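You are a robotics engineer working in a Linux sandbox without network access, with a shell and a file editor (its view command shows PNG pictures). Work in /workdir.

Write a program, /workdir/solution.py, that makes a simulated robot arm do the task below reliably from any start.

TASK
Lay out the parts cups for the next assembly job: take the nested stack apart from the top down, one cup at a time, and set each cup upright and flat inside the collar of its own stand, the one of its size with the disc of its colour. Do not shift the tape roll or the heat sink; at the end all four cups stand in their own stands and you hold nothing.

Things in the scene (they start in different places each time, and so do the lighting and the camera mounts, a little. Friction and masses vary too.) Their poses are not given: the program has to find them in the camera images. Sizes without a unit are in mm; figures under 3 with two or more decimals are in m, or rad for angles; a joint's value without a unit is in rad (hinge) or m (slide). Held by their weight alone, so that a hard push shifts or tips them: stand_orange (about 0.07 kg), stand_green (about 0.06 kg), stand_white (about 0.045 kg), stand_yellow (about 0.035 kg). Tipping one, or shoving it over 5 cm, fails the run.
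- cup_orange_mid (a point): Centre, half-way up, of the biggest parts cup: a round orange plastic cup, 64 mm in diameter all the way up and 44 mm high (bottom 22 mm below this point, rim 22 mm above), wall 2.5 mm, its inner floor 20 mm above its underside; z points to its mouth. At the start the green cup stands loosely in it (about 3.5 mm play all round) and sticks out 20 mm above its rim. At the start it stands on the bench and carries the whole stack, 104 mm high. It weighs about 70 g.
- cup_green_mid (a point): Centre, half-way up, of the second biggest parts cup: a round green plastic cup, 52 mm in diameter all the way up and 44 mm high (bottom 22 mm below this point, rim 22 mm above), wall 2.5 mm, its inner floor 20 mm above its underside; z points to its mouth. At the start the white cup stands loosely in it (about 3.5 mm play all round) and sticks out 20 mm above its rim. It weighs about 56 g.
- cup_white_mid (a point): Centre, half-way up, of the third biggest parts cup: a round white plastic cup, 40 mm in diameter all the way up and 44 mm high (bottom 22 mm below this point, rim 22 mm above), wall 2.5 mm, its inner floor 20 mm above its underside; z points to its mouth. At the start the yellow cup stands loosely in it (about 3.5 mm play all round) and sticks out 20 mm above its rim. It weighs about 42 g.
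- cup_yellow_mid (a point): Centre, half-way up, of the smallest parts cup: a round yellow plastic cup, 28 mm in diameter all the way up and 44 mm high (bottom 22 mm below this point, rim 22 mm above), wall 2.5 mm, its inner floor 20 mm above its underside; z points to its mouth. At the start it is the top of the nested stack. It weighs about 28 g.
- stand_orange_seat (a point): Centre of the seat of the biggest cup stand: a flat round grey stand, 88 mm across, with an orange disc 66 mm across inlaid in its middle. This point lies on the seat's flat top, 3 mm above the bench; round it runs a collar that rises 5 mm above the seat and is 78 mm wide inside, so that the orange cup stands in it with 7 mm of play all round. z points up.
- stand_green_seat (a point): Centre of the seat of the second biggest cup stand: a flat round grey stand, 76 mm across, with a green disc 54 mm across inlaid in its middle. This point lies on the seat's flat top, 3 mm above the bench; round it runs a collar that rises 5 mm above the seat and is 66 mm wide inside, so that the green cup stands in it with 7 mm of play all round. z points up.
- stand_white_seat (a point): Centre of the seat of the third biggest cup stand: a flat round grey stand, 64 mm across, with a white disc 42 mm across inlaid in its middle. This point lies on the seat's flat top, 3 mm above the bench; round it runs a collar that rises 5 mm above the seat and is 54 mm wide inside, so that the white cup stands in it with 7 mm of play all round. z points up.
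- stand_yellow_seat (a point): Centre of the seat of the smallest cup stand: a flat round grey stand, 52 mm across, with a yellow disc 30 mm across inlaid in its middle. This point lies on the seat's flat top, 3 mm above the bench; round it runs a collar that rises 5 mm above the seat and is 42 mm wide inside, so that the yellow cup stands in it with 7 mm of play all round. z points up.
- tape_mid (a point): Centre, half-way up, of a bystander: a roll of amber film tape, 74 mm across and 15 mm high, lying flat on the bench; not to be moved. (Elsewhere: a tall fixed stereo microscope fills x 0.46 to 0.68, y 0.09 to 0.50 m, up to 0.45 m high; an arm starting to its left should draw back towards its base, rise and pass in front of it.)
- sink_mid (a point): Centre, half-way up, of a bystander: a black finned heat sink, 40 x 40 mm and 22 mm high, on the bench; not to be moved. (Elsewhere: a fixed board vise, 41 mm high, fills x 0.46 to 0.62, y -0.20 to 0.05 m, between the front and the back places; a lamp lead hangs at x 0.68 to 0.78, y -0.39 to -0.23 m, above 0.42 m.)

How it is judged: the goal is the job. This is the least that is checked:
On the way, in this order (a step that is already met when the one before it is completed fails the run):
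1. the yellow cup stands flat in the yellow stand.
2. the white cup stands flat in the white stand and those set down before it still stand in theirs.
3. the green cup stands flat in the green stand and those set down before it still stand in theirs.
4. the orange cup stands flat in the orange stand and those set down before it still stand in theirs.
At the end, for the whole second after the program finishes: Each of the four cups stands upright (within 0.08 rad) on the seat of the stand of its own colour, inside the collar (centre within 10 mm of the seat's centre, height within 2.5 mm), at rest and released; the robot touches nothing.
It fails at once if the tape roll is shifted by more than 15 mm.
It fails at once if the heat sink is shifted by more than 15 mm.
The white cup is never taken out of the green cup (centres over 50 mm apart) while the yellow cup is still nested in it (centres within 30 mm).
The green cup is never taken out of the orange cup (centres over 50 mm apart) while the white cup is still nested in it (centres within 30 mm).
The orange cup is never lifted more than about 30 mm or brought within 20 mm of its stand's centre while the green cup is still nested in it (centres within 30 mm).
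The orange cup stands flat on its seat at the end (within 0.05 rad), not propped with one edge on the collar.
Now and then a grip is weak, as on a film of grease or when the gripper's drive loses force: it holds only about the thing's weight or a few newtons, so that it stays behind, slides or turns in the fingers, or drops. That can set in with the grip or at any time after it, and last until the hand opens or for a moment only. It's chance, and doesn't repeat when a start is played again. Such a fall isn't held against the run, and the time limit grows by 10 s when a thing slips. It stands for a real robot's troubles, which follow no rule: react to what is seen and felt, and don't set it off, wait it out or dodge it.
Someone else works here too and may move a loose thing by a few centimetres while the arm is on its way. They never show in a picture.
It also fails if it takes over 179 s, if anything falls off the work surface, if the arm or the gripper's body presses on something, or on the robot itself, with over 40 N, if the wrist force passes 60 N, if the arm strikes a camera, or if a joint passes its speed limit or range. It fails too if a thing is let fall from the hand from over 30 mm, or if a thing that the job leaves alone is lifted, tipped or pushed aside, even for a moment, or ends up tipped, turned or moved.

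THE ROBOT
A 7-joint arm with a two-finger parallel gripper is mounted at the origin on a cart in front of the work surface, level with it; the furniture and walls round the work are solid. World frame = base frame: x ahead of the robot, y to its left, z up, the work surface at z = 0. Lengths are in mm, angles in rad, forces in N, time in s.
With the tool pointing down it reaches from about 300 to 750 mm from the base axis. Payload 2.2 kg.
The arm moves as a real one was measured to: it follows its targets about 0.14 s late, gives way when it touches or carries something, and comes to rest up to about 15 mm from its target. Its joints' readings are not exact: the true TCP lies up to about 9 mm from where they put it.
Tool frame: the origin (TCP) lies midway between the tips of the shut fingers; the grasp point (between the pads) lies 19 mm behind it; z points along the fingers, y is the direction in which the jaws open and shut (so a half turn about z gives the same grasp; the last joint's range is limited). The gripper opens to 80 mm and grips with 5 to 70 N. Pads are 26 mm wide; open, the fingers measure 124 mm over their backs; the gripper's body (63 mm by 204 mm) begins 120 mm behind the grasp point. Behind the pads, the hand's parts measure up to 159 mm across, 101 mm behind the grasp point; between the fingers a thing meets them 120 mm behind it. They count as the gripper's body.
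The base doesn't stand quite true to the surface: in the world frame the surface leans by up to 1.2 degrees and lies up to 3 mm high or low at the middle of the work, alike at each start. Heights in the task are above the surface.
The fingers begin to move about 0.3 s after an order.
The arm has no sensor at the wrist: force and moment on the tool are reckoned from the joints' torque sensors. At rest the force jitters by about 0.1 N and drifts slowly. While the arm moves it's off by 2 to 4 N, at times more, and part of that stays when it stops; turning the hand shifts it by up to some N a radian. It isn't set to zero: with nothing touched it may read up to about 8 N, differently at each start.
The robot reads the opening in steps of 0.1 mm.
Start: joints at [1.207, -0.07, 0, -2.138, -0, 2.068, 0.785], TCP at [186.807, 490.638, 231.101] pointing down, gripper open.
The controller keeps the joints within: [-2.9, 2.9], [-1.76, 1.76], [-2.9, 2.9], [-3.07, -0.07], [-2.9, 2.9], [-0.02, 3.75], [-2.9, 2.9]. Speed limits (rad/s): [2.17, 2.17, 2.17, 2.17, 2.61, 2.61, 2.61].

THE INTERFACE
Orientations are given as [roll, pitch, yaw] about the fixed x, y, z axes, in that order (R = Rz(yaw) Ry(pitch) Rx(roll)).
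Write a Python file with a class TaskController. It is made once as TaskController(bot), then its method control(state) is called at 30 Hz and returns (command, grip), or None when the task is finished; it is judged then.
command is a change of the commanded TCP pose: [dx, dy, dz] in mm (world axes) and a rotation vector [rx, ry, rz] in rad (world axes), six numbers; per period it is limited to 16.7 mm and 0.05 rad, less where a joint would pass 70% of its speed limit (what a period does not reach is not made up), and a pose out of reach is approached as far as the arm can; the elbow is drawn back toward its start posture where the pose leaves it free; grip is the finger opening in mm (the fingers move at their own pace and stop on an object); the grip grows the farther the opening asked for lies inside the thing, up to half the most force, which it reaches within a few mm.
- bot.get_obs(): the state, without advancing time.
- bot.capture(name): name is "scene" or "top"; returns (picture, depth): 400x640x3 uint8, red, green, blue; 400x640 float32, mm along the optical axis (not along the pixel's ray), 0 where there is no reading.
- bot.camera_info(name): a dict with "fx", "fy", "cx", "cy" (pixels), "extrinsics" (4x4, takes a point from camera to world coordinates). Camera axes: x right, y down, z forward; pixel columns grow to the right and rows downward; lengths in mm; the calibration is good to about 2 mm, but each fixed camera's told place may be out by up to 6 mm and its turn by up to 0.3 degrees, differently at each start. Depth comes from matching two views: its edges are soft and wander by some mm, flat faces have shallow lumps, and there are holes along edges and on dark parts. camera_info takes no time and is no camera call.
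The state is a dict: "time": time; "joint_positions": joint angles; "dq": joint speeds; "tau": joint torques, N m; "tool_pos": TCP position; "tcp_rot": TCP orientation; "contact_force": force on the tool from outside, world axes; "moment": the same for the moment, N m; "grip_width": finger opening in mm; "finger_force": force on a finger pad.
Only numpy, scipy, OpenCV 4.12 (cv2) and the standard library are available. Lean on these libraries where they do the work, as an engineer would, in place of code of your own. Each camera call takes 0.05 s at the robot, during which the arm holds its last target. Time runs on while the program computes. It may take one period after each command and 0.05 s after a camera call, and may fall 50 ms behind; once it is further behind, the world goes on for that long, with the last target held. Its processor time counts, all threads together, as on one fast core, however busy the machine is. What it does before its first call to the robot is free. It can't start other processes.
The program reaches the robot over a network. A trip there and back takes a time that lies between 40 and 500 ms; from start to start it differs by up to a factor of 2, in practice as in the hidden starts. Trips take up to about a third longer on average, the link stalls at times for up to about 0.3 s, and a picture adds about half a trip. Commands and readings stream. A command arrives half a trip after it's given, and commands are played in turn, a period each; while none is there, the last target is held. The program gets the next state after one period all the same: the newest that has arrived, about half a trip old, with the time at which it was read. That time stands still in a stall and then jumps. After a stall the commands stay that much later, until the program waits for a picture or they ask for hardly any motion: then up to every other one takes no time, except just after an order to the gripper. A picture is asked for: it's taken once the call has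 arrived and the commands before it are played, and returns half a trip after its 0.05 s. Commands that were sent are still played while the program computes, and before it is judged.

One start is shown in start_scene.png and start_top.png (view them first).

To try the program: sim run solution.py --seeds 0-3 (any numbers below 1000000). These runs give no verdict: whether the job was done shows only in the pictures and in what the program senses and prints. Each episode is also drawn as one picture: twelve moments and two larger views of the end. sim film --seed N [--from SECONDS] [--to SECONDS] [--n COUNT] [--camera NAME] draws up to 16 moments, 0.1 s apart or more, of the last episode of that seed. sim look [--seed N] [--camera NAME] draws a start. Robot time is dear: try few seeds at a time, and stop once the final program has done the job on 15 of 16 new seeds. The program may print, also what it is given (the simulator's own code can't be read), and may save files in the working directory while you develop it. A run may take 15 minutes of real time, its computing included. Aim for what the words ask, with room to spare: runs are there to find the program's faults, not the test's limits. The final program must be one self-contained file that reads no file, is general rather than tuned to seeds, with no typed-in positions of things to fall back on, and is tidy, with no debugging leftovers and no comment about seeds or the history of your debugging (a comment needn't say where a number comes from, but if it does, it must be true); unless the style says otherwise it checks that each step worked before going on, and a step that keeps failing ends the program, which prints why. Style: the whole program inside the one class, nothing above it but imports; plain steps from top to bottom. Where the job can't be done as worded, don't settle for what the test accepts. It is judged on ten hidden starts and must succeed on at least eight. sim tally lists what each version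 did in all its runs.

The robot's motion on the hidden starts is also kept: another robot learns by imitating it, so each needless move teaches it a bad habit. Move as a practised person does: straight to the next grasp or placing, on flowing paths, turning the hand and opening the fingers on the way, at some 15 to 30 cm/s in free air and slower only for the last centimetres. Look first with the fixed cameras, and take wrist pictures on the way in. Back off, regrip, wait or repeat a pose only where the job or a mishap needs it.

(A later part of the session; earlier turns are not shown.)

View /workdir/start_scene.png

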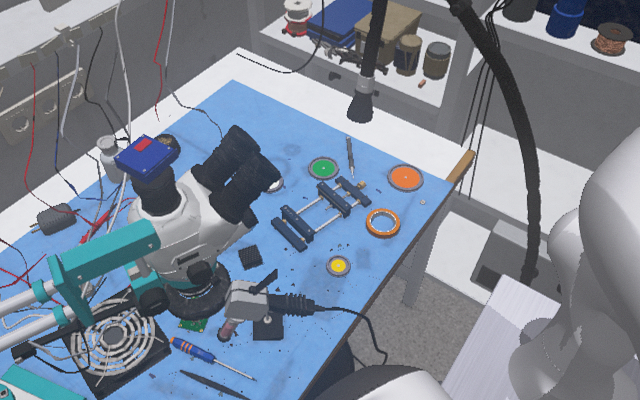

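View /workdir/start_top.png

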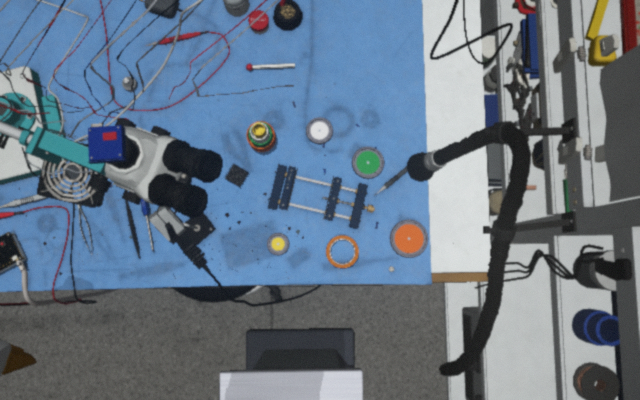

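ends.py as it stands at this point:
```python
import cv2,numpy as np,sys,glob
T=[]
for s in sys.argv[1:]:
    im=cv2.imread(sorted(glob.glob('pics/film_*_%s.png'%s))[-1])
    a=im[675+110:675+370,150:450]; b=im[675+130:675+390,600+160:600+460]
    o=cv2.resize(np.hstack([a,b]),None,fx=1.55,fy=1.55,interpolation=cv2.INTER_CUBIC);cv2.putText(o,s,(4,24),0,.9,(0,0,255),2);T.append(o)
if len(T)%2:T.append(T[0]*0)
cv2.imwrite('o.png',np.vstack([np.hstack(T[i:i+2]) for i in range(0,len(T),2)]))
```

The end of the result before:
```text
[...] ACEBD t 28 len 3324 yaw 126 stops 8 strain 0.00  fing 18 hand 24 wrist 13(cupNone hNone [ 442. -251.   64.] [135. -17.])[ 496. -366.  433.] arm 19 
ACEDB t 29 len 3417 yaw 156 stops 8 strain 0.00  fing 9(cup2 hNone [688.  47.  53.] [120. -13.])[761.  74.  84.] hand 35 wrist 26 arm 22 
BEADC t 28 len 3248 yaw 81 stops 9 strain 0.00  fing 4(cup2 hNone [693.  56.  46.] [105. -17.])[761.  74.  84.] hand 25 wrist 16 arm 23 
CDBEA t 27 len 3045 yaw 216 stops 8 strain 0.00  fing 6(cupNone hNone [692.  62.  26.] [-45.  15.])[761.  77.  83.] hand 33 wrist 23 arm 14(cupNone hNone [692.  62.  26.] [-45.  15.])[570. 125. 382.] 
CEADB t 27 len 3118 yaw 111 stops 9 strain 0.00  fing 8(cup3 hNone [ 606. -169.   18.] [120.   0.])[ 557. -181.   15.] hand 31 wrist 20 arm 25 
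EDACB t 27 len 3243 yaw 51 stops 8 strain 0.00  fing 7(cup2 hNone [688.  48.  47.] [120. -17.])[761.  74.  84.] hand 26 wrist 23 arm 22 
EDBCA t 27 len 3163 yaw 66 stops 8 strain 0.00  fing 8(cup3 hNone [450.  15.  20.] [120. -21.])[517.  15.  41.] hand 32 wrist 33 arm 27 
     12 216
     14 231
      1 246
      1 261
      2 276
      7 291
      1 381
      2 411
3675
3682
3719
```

```bash
cd /workdir && awk 'length>120' solution.py; md5sum solution.py; sim run solution.py --seeds 114; sim run solution.py --seeds 200-207; python ends.py 114 200 201 202 203 204 205 206 207
```

View /workdir/o.png

```text
16b610995c72fb53234311e0af03ae73  solution.py
seed 114: ran (43.9 s, 0.34 s of it while the program computed)
  peaks (forces smoothed over 0.04 s; joint_speed as a share of its limit): {'wrist_N': 7.57, 'joint_speed': 0.49}
  printed:
    All four cups stand in their stands.
seed 114 drawn, picture: /workdir/pics/film_66_114.png
1 run
seed 200: ran (49.17 s, 0.32 s of it while the program computed)
  peaks (forces smoothed over 0.04 s; joint_speed as a share of its limit): {'wrist_N': 7.37, 'joint_speed': 0.6}
  printed:
    All four cups stand in their stands.
seed 201: ran (44.27 s, 0.65 s of it while the program computed)
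  peaks (forces smoothed over 0.04 s; joint_speed as a share of its limit): {'wrist_N': 7.02, 'joint_speed': 0.72}
  printed:
    All four cups stand in their stands.
seed 202: ran (46.17 s, 0.29 s of it while the program computed)
  peaks (forces smoothed over 0.04 s; joint_speed as a share of its limit): {'wrist_N': 6.86, 'joint_speed': 0.49}
  printed:
    All four cups stand in their stands.
seed 203: ran (49.25 s, 0.34 s of it while the program computed)
  peaks (forces smoothed over 0.04 s; joint_speed as a share of its limit): {'wrist_N': 9.11, 'joint_speed': 0.53}; upsets: ['stand_yellow was moved 23 mm at 4.4 s']
  printed:
    The white cup slipped out of the fingers.
    All four cups stand in their stands.
seed 204: ran (53.73 s, 0.32 s of it while the program computed)
  peaks (forces smoothed over 0.04 s; joint_speed as a share of its limit): {'wrist_N': 7.51, 'joint_speed': 0.6}
  printed:
    The yellow cup slipped out of the fingers.
    All four cups stand in their stands.
seed 205: ran (43.17 s, 0.24 s of it while the program computed)
  peaks (forces smoothed over 0.04 s; joint_speed as a share of its limit): {'wrist_N': 6.44, 'joint_speed': 0.56}; upsets: ['stand_yellow was moved 21 mm at 7.8 s']
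  printed:
    All four cups stand in their stands.
seed 206: ran (44.58 s, 0.67 s of it while the program computed)
  peaks (forces smoothed over 0.04 s; joint_speed as a share of its limit): {'wrist_N': 8.72, 'joint_speed': 0.52}; upsets: ['stand_yellow was moved 22 mm at 4.7 s']
  printed:
    All four cups stand in their stands.
seed 207: ran (47.38 s, 0.44 s of it while the program computed)
  peaks (forces smoothed over 0.04 s; joint_speed as a share of its limit): {'wrist_N': 7.87, 'joint_speed': 0.52}; upsets: ['stand_yellow was moved 16 mm at 4.0 s']
  printed:
    All four cups stand in their stands.
seed 200 drawn, picture: /workdir/pics/film_74_200.png
seed 201 drawn, picture: /workdir/pics/film_74_201.png
seed 202 drawn, picture: /workdir/pics/film_74_202.png
seed 203 drawn, picture: /workdir/pics/film_74_203.png
seed 204 drawn, picture: /workdir/pics/film_74_204.png
seed 205 drawn, picture: /workdir/pics/film_74_205.png
seed 206 drawn, picture: /workdir/pics/film_74_206.png
seed 207 drawn, picture: /workdir/pics/film_74_207.png
8 run
```

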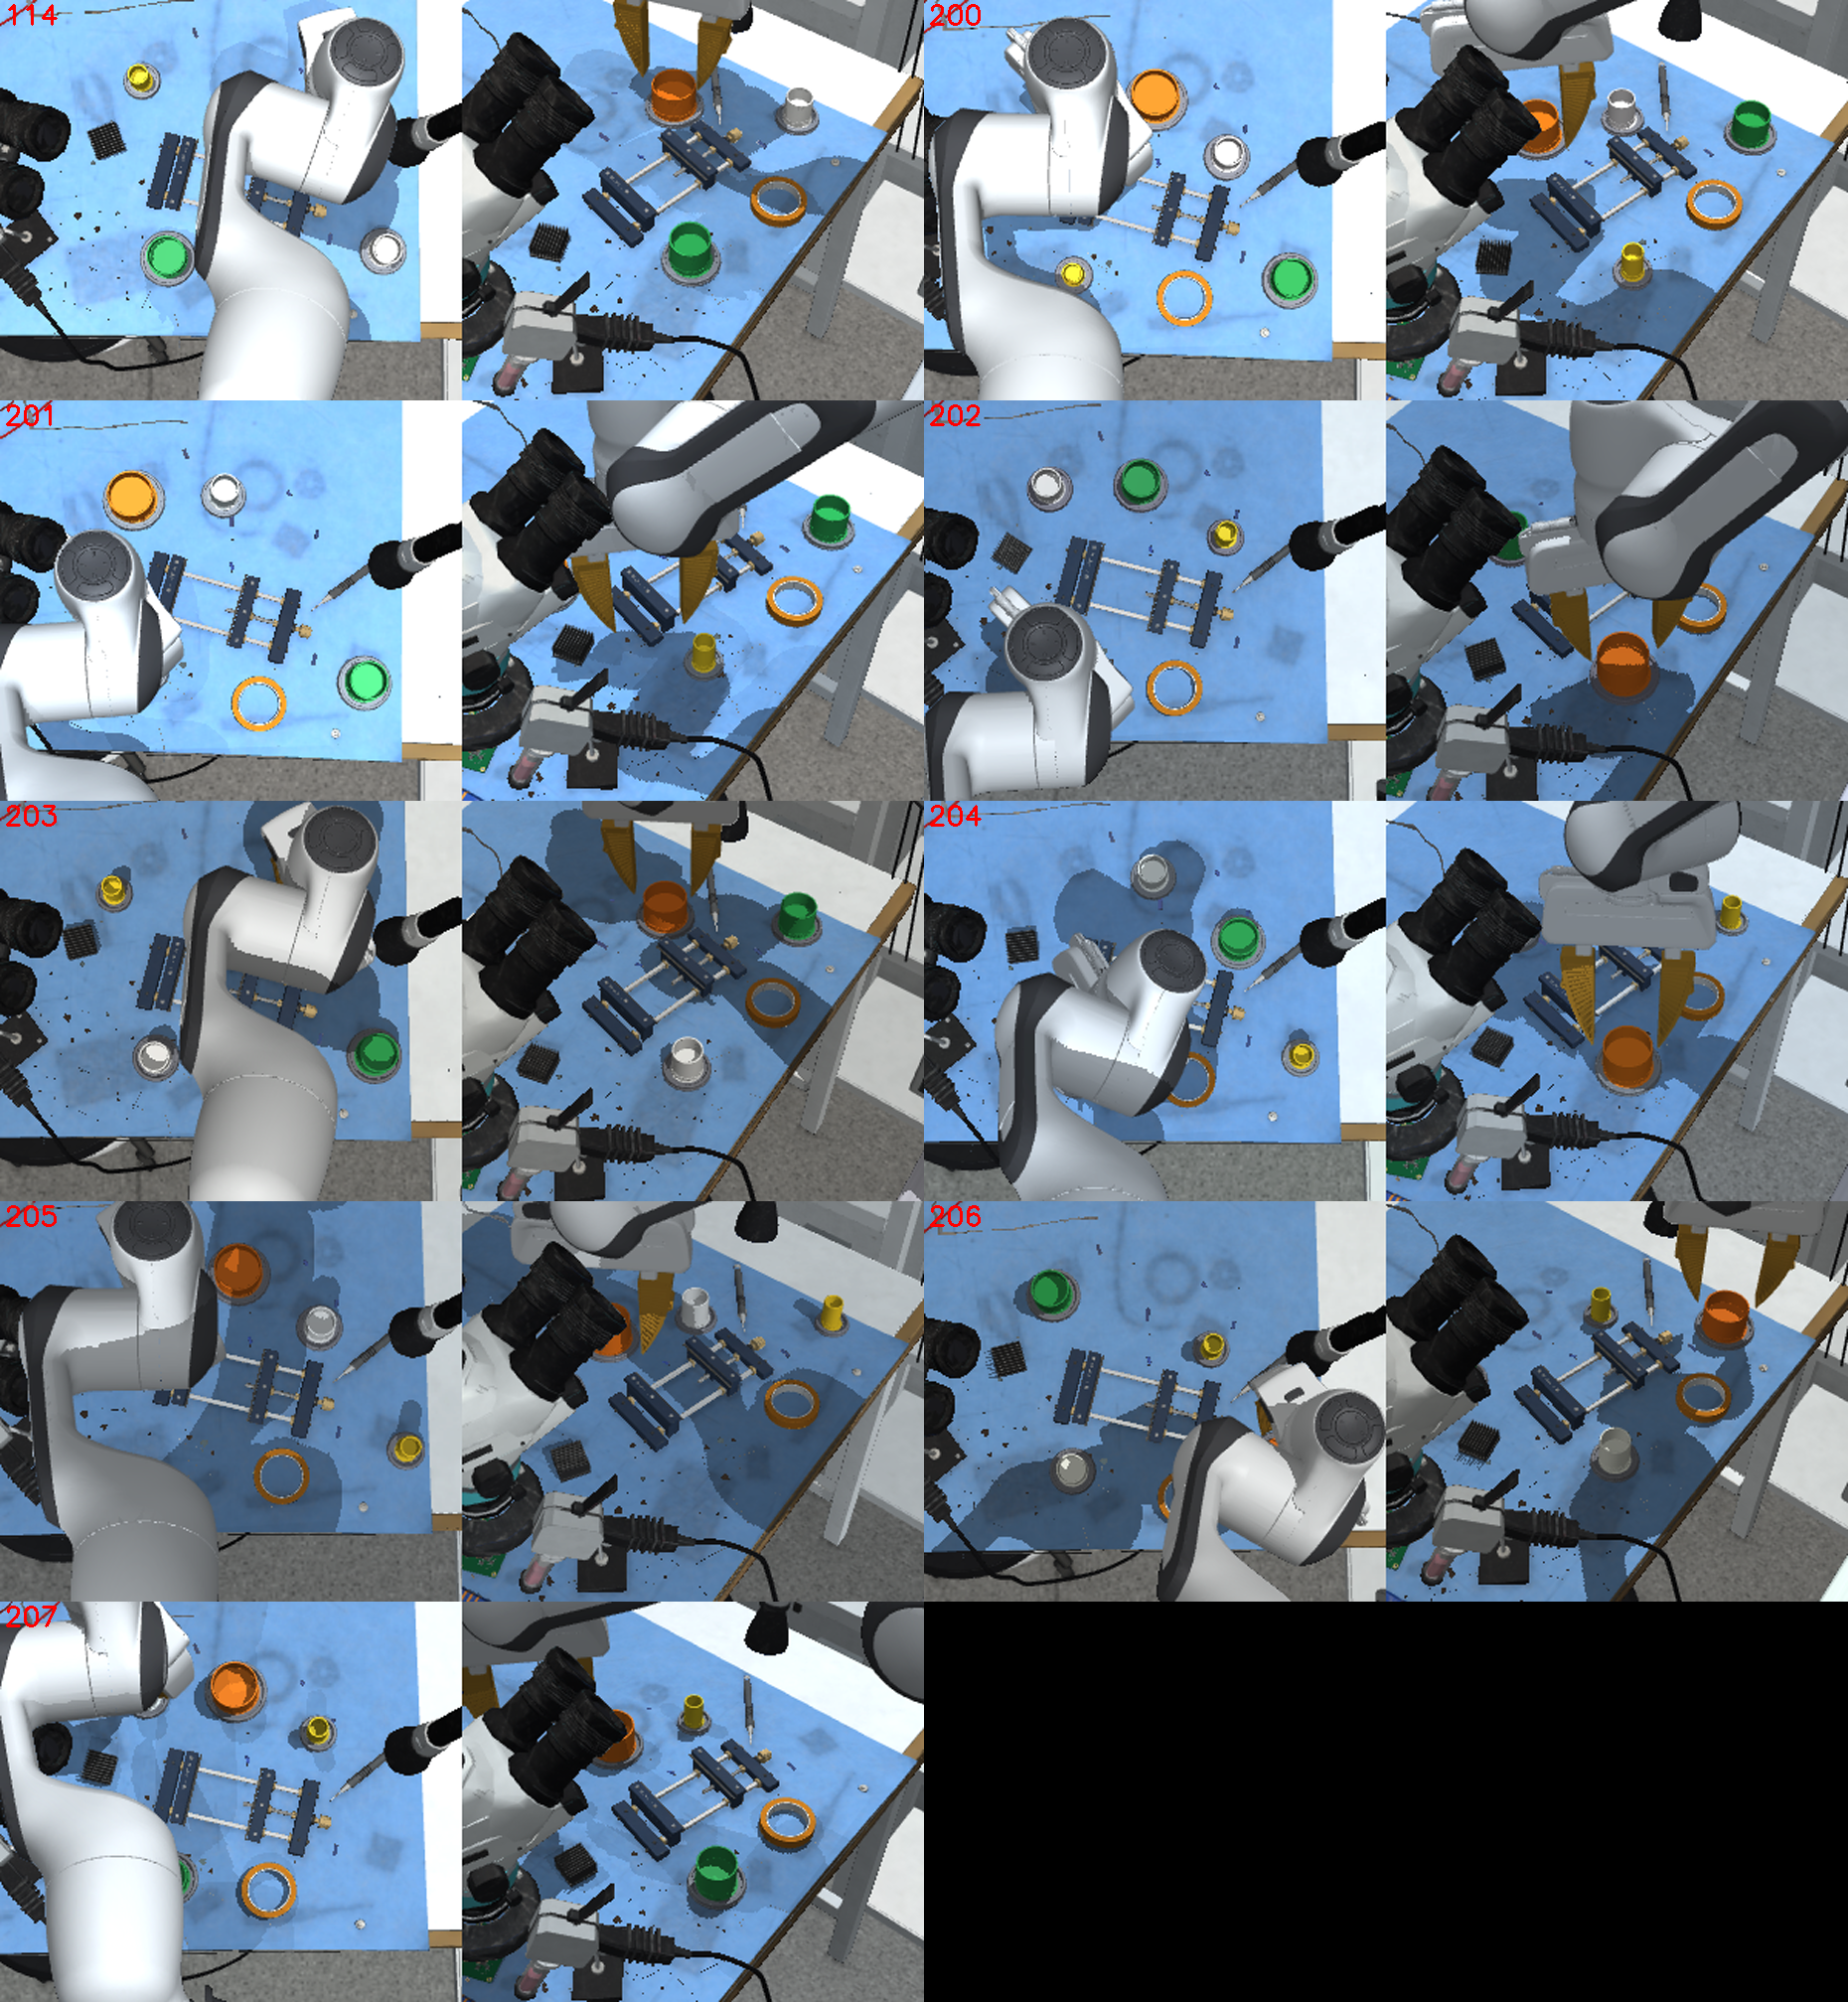

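```bash
cd /workdir && sim film --seed 205 --from 32 --to 35 --n 2 --camera top; sim film --seed 207 --from 36 --to 40 --n 2 --camera top; sim run solution.py --seeds 208-215; python ends.py 208 209 210 211 212 213 214 215; python -c "
import cv2,glob,numpy as np
I=[cv2.imread(sorted(glob.glob('pics/part_*_%d.png'%s))[-1]) for s in (205,207)];print([i.shape for i in I]);cv2.imwrite('o2.png',np.vstack(I))"
```

View /workdir/o.png

View /workdir/o2.png

```text
picture: /workdir/pics/part_1_205.png
picture: /workdir/pics/part_2_207.png
seed 208: ran (44.97 s, 0.53 s of it while the program computed)
  peaks (forces smoothed over 0.04 s; joint_speed as a share of its limit): {'wrist_N': 8.01, 'joint_speed': 0.56}
  printed:
    All four cups stand in their stands.
seed 209: ran (49.37 s, 0.66 s of it while the program computed)
  peaks (forces smoothed over 0.04 s; joint_speed as a share of its limit): {'wrist_N': 8.2, 'joint_speed': 0.44}
  printed:
    The orange cup slipped out of the fingers.
    All four cups stand in their stands.
seed 210: ran (42.84 s, 0.45 s of it while the program computed)
  peaks (forces smoothed over 0.04 s; joint_speed as a share of its limit): {'wrist_N': 9.0, 'joint_speed': 0.47}; upsets: ['stand_yellow was moved 23 mm at 3.3 s']
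  printed:
    All four cups stand in their stands.
seed 211: ran (48.82 s, 0.31 s of it while the program computed)
  peaks (forces smoothed over 0.04 s; joint_speed as a share of its limit): {'wrist_N': 9.1, 'joint_speed': 0.5}; upsets: ['stand_yellow was moved 22 mm at 3.6 s']
  printed:
    All four cups stand in their stands.
seed 212: ran (43.93 s, 0.18 s of it while the program computed)
  peaks (forces smoothed over 0.04 s; joint_speed as a share of its limit): {'wrist_N': 6.12, 'joint_speed': 0.69}
  printed:
    All four cups stand in their stands.
seed 213: ran (43.5 s, 0.42 s of it while the program computed)
  peaks (forces smoothed over 0.04 s; joint_speed as a share of its limit): {'wrist_N': 9.6, 'joint_speed': 0.54}
  printed:
    All four cups stand in their stands.
seed 214: ran (26.82 s, 0.98 s of it while the program computed)
  peaks (forces smoothed over 0.04 s; joint_speed as a share of its limit): {'wrist_N': 5.46, 'joint_speed': 0.55}; upsets: ['stand_yellow was moved 24 mm at 7.9 s']
  printed:
    The yellow cup has fallen over.
    Stopped: the fallen yellow cup lies where the hand cannot safely turn it over
seed 215: ran (43.22 s, 0.54 s of it while the program computed)
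  peaks (forces smoothed over 0.04 s; joint_speed as a share of its limit): {'wrist_N': 12.72, 'joint_speed': 0.56}; upsets: ['stand_yellow was moved 25 mm at 8.0 s']
  printed:
    All four cups stand in their stands.
seed 208 drawn, picture: /workdir/pics/film_82_208.png
seed 209 drawn, picture: /workdir/pics/film_82_209.png
seed 210 drawn, picture: /workdir/pics/film_82_210.png
seed 211 drawn, picture: /workdir/pics/film_82_211.png
seed 212 drawn, picture: /workdir/pics/film_82_212.png
seed 213 drawn, picture: /workdir/pics/film_82_213.png
seed 214 drawn, picture: /workdir/pics/film_82_214.png
seed 215 drawn, picture: /workdir/pics/film_82_215.png
8 run
[(450, 1200, 3), (450, 1200, 3)]
```

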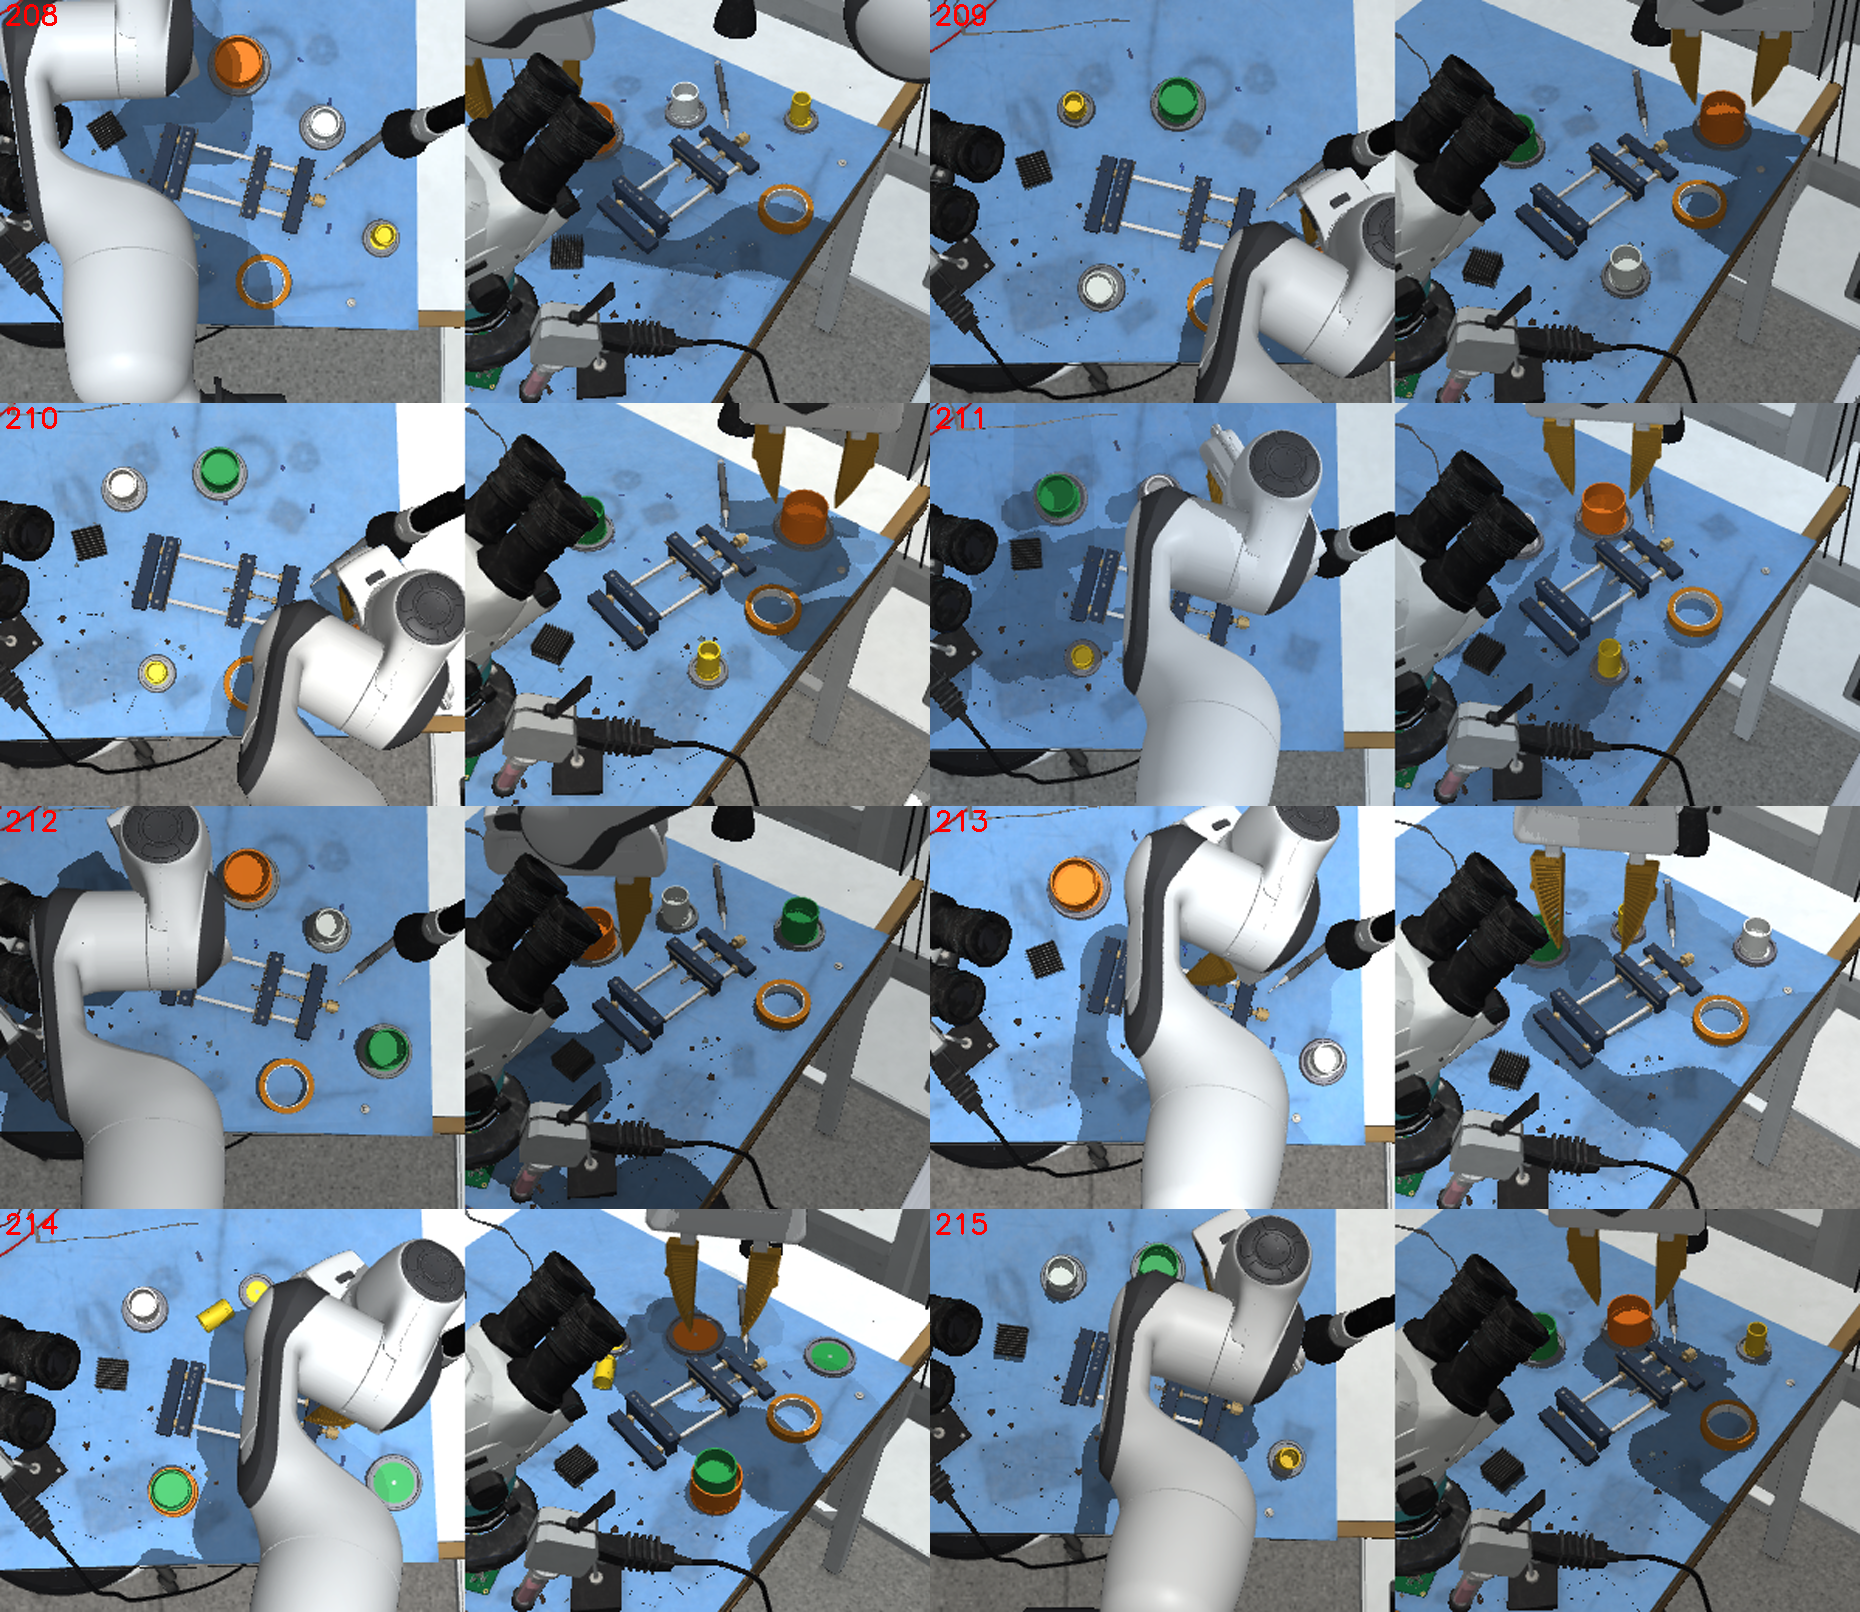

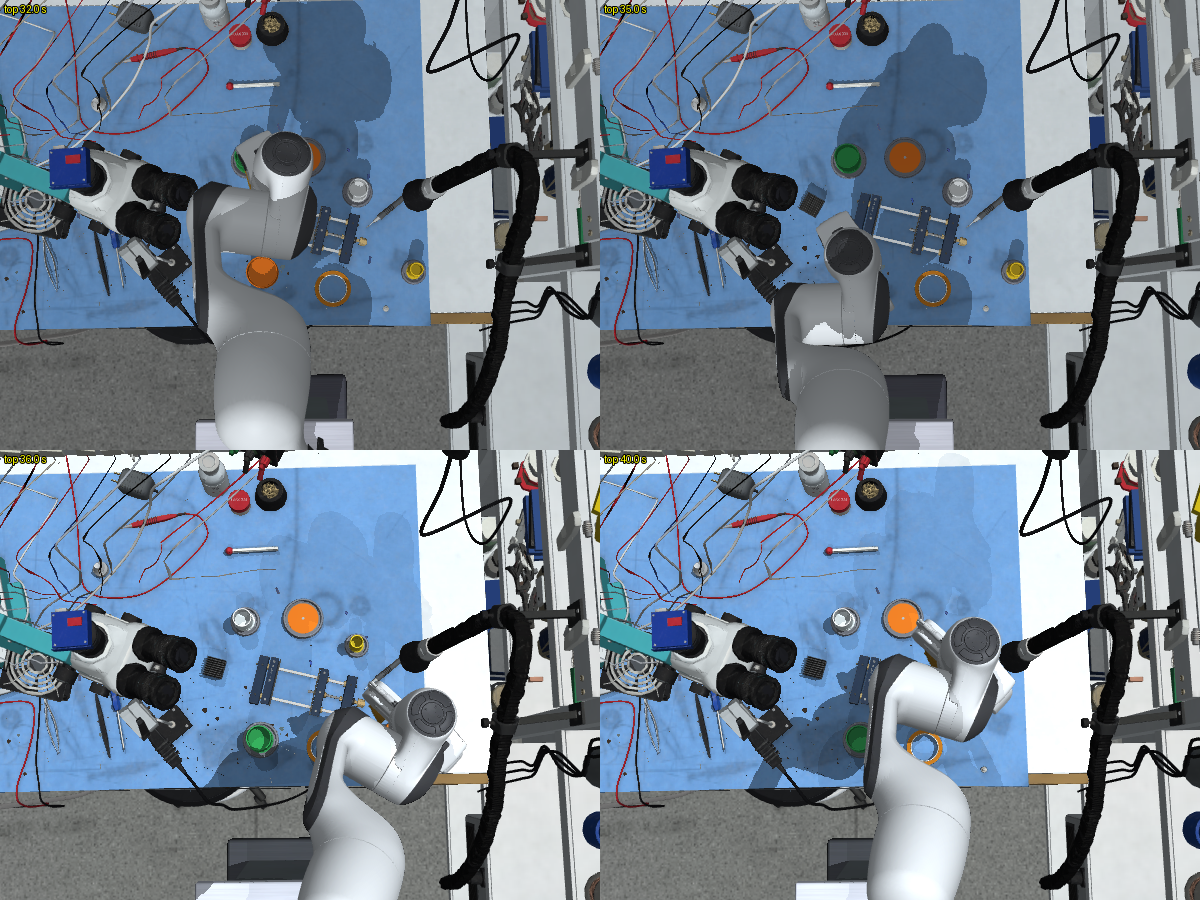

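```bash
cd /workdir && sim film --seed 214 --from 7.5 --to 15 --n 16 --camera scene; sim film --seed 208 --from 35 --to 37 --n 2 --camera top; sim film --seed 212 --from 34 --to 36 --n 2 --camera top; sim film --seed 213 --from 32 --to 34 --n 2 --camera top; python -c "
import cv2,glob,numpy as np
g=lambda s:cv2.imread(sorted(glob.glob('pics/part_*_%d.png'%s))[-1])
cv2.imwrite('o2.png',np.vstack([g(s) for s in (208,212,213)]))
im=g(214);h,w=im.shape[0]//4,im.shape[1]//4;print(im.shape)
T=[cv2.resize(im[r*h+int(.25*h):r*h+int(.6*h),c*w+int(.3*w):c*w+int(.56*w)],(400,400),interpolation=cv2.INTER_CUBIC) for r in range(4) for c in range(4)]
cv2.imwrite('o.png',np.vstack([np.hstack(T[i:i+4]) for i in range(0,16,4)]))"; sim tally | tail -6; md5sum solution.py
```

View /workdir/o.png

View /workdir/o2.png

```text
picture: /workdir/pics/part_3_214.png
picture: /workdir/pics/part_4_208.png
picture: /workdir/pics/part_5_212.png
picture: /workdir/pics/part_6_213.png
(900, 1200, 3)
version 8, devi.py: 8 runs, on seeds 20-27; peak wrist force 9 N, highest fall 72 mm, largest shift of a thing to be left alone 10 mm
version 9, devi.py: 4 runs, on seeds 30-33; peak wrist force 9 N, highest fall 54 mm, largest shift of a thing to be left alone 0 mm
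version 10, dev.py: 4 runs, on seeds 40-43; peak wrist force 9 N, highest fall 0 mm, largest shift of a thing to be left alone 0 mm
version 11, dev.py: 4 runs, on seeds 44-47; peak wrist force 9 N, highest fall 0 mm, largest shift of a thing to be left alone 0 mm
version 12, solution.py: 16 runs, on seeds 100-115; peak wrist force 12 N, highest fall 0 mm, largest shift of a thing to be left alone 0 mm
version 13, solution.py as it stands: 17 runs, on seeds 114,200-215; peak wrist force 13 N, highest fall 0 mm, largest shift of a thing to be left alone 0 mm
16b610995c72fb53234311e0af03ae73  solution.py
```

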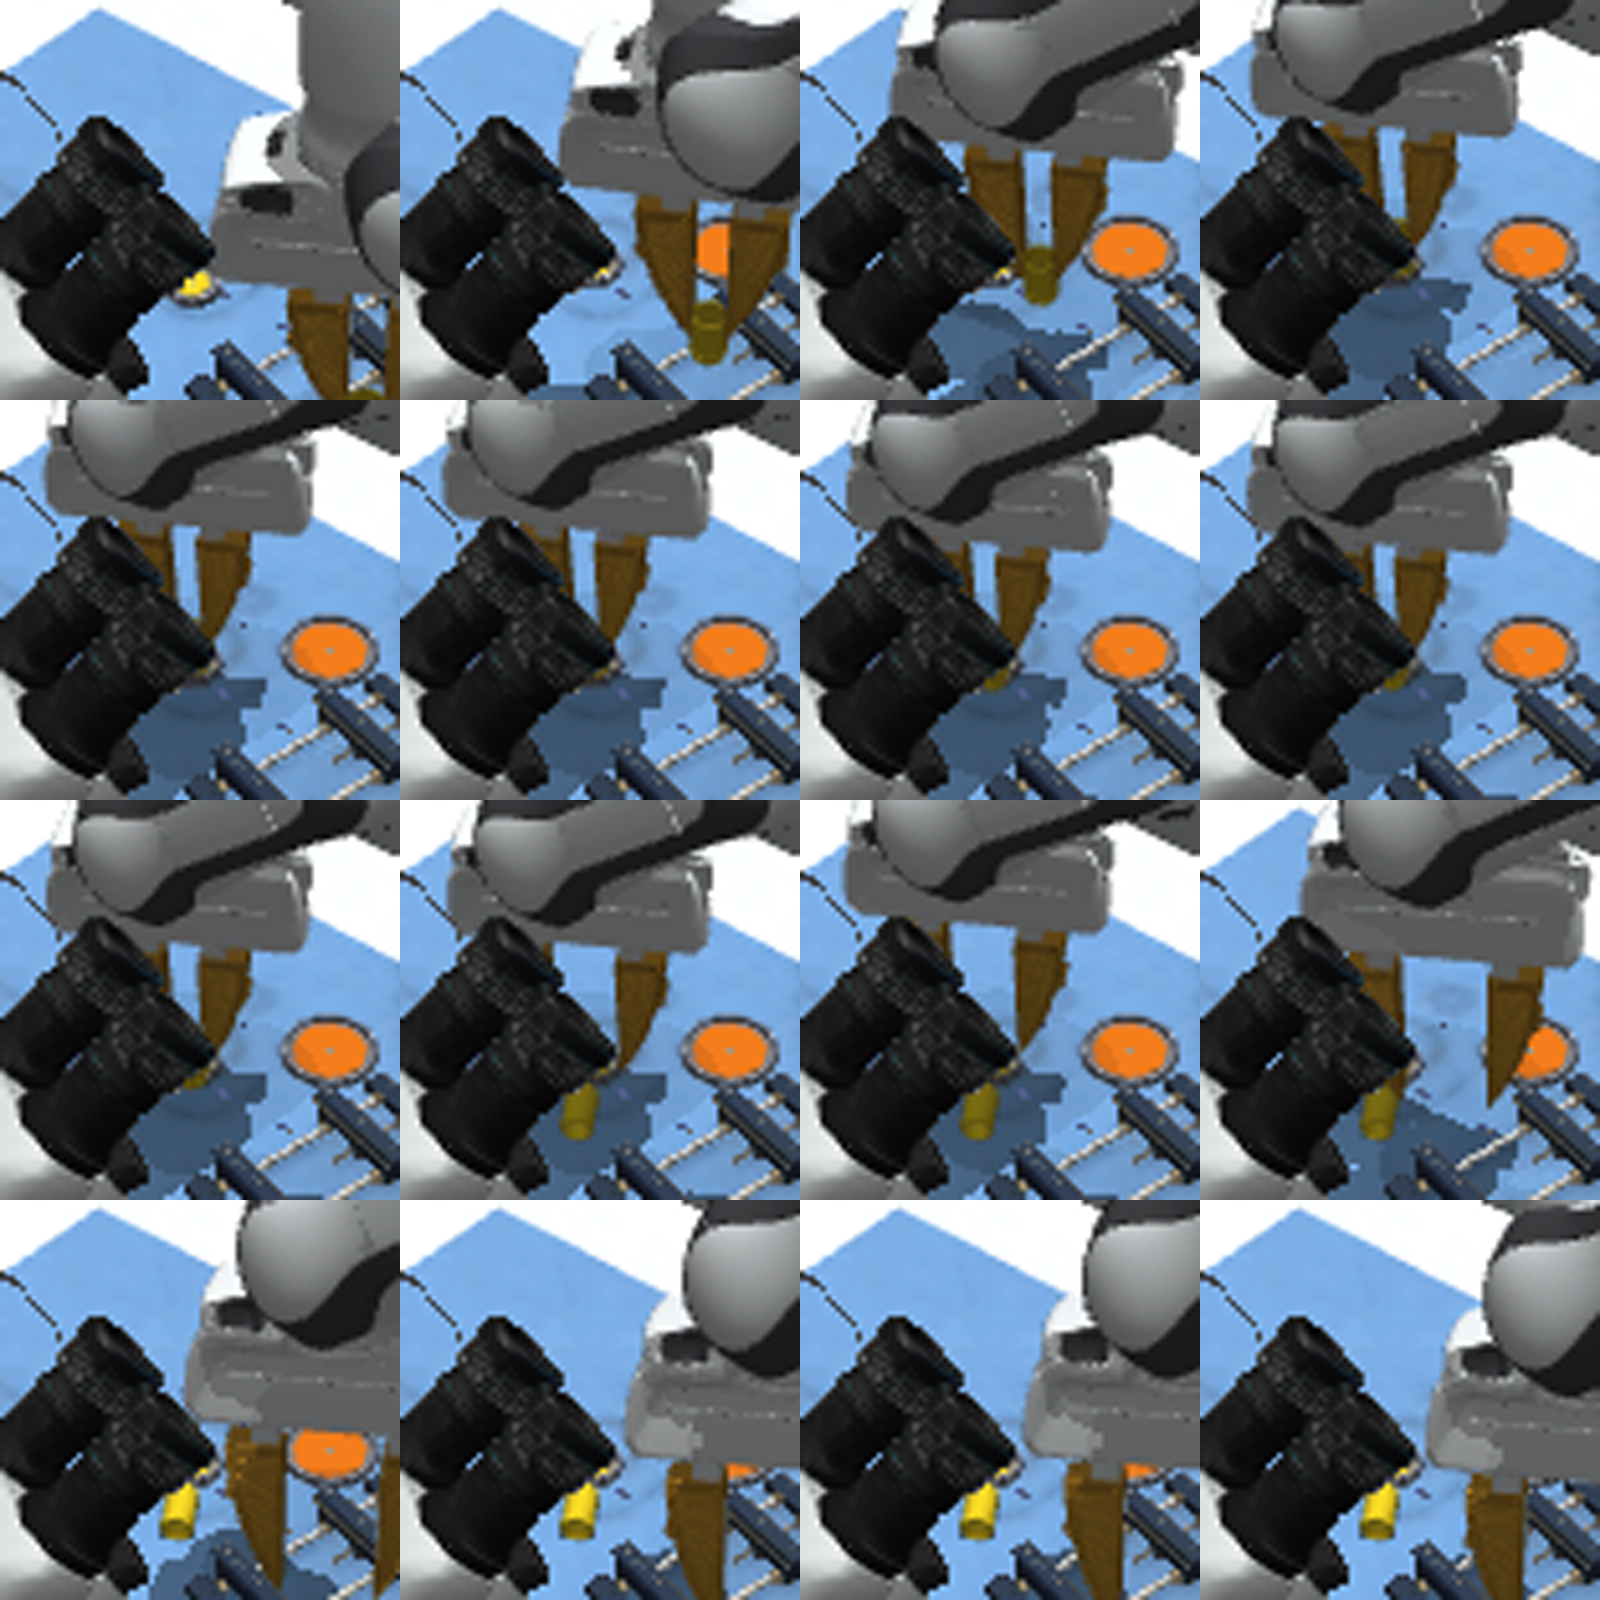

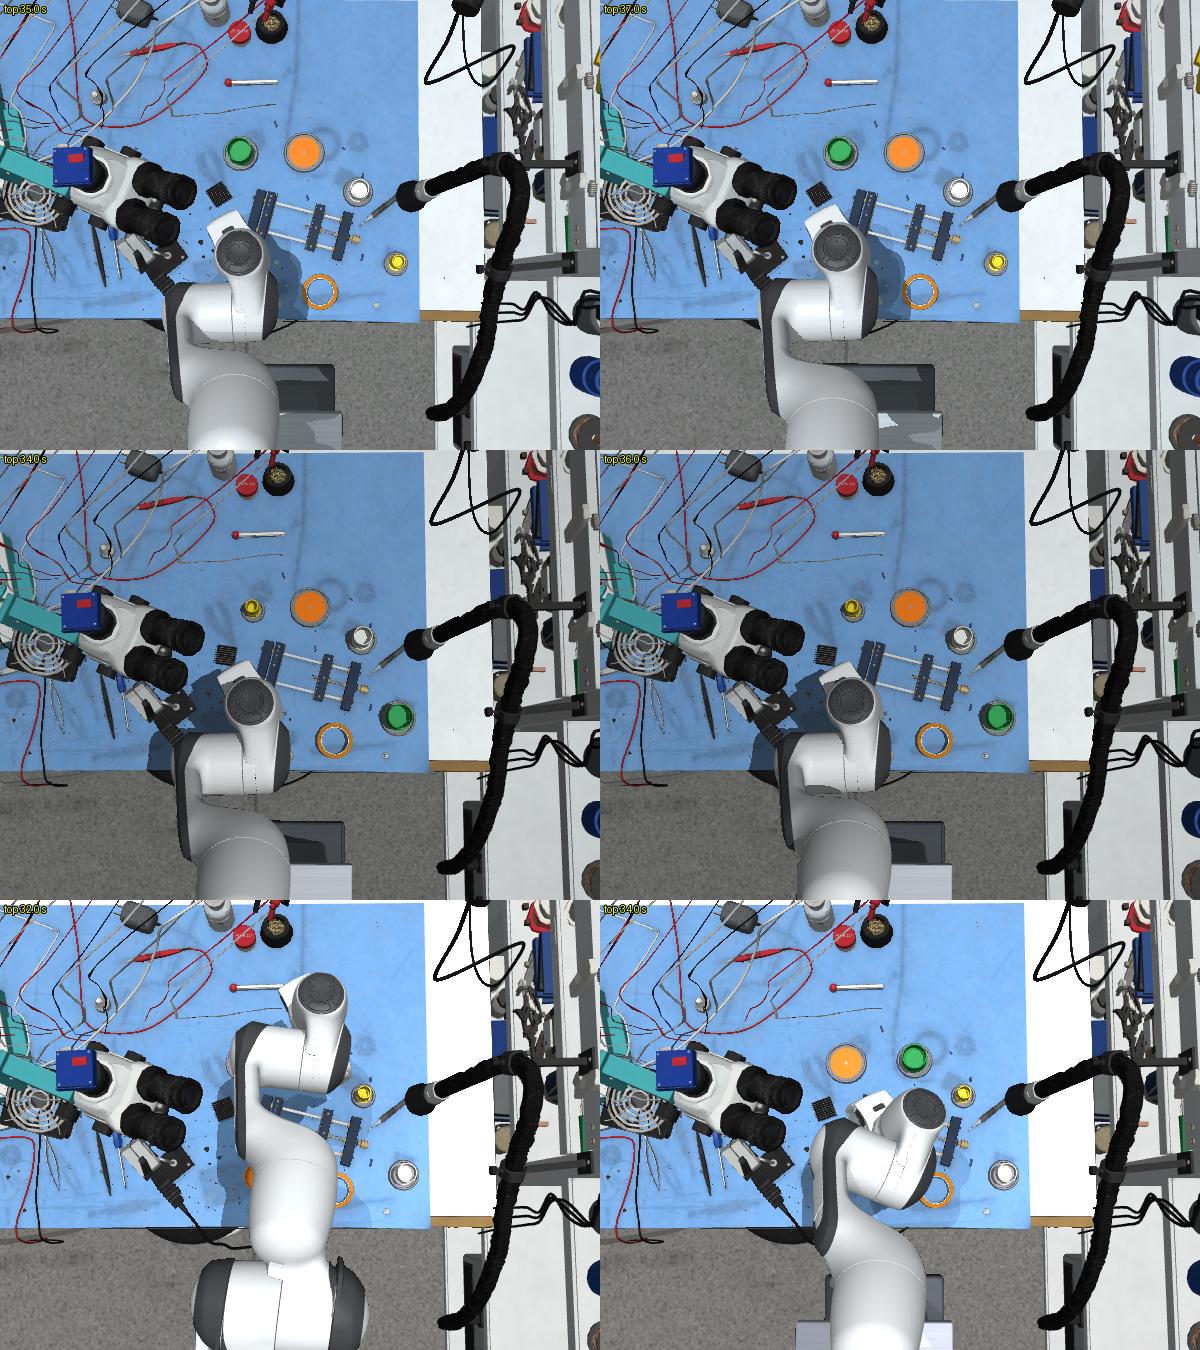

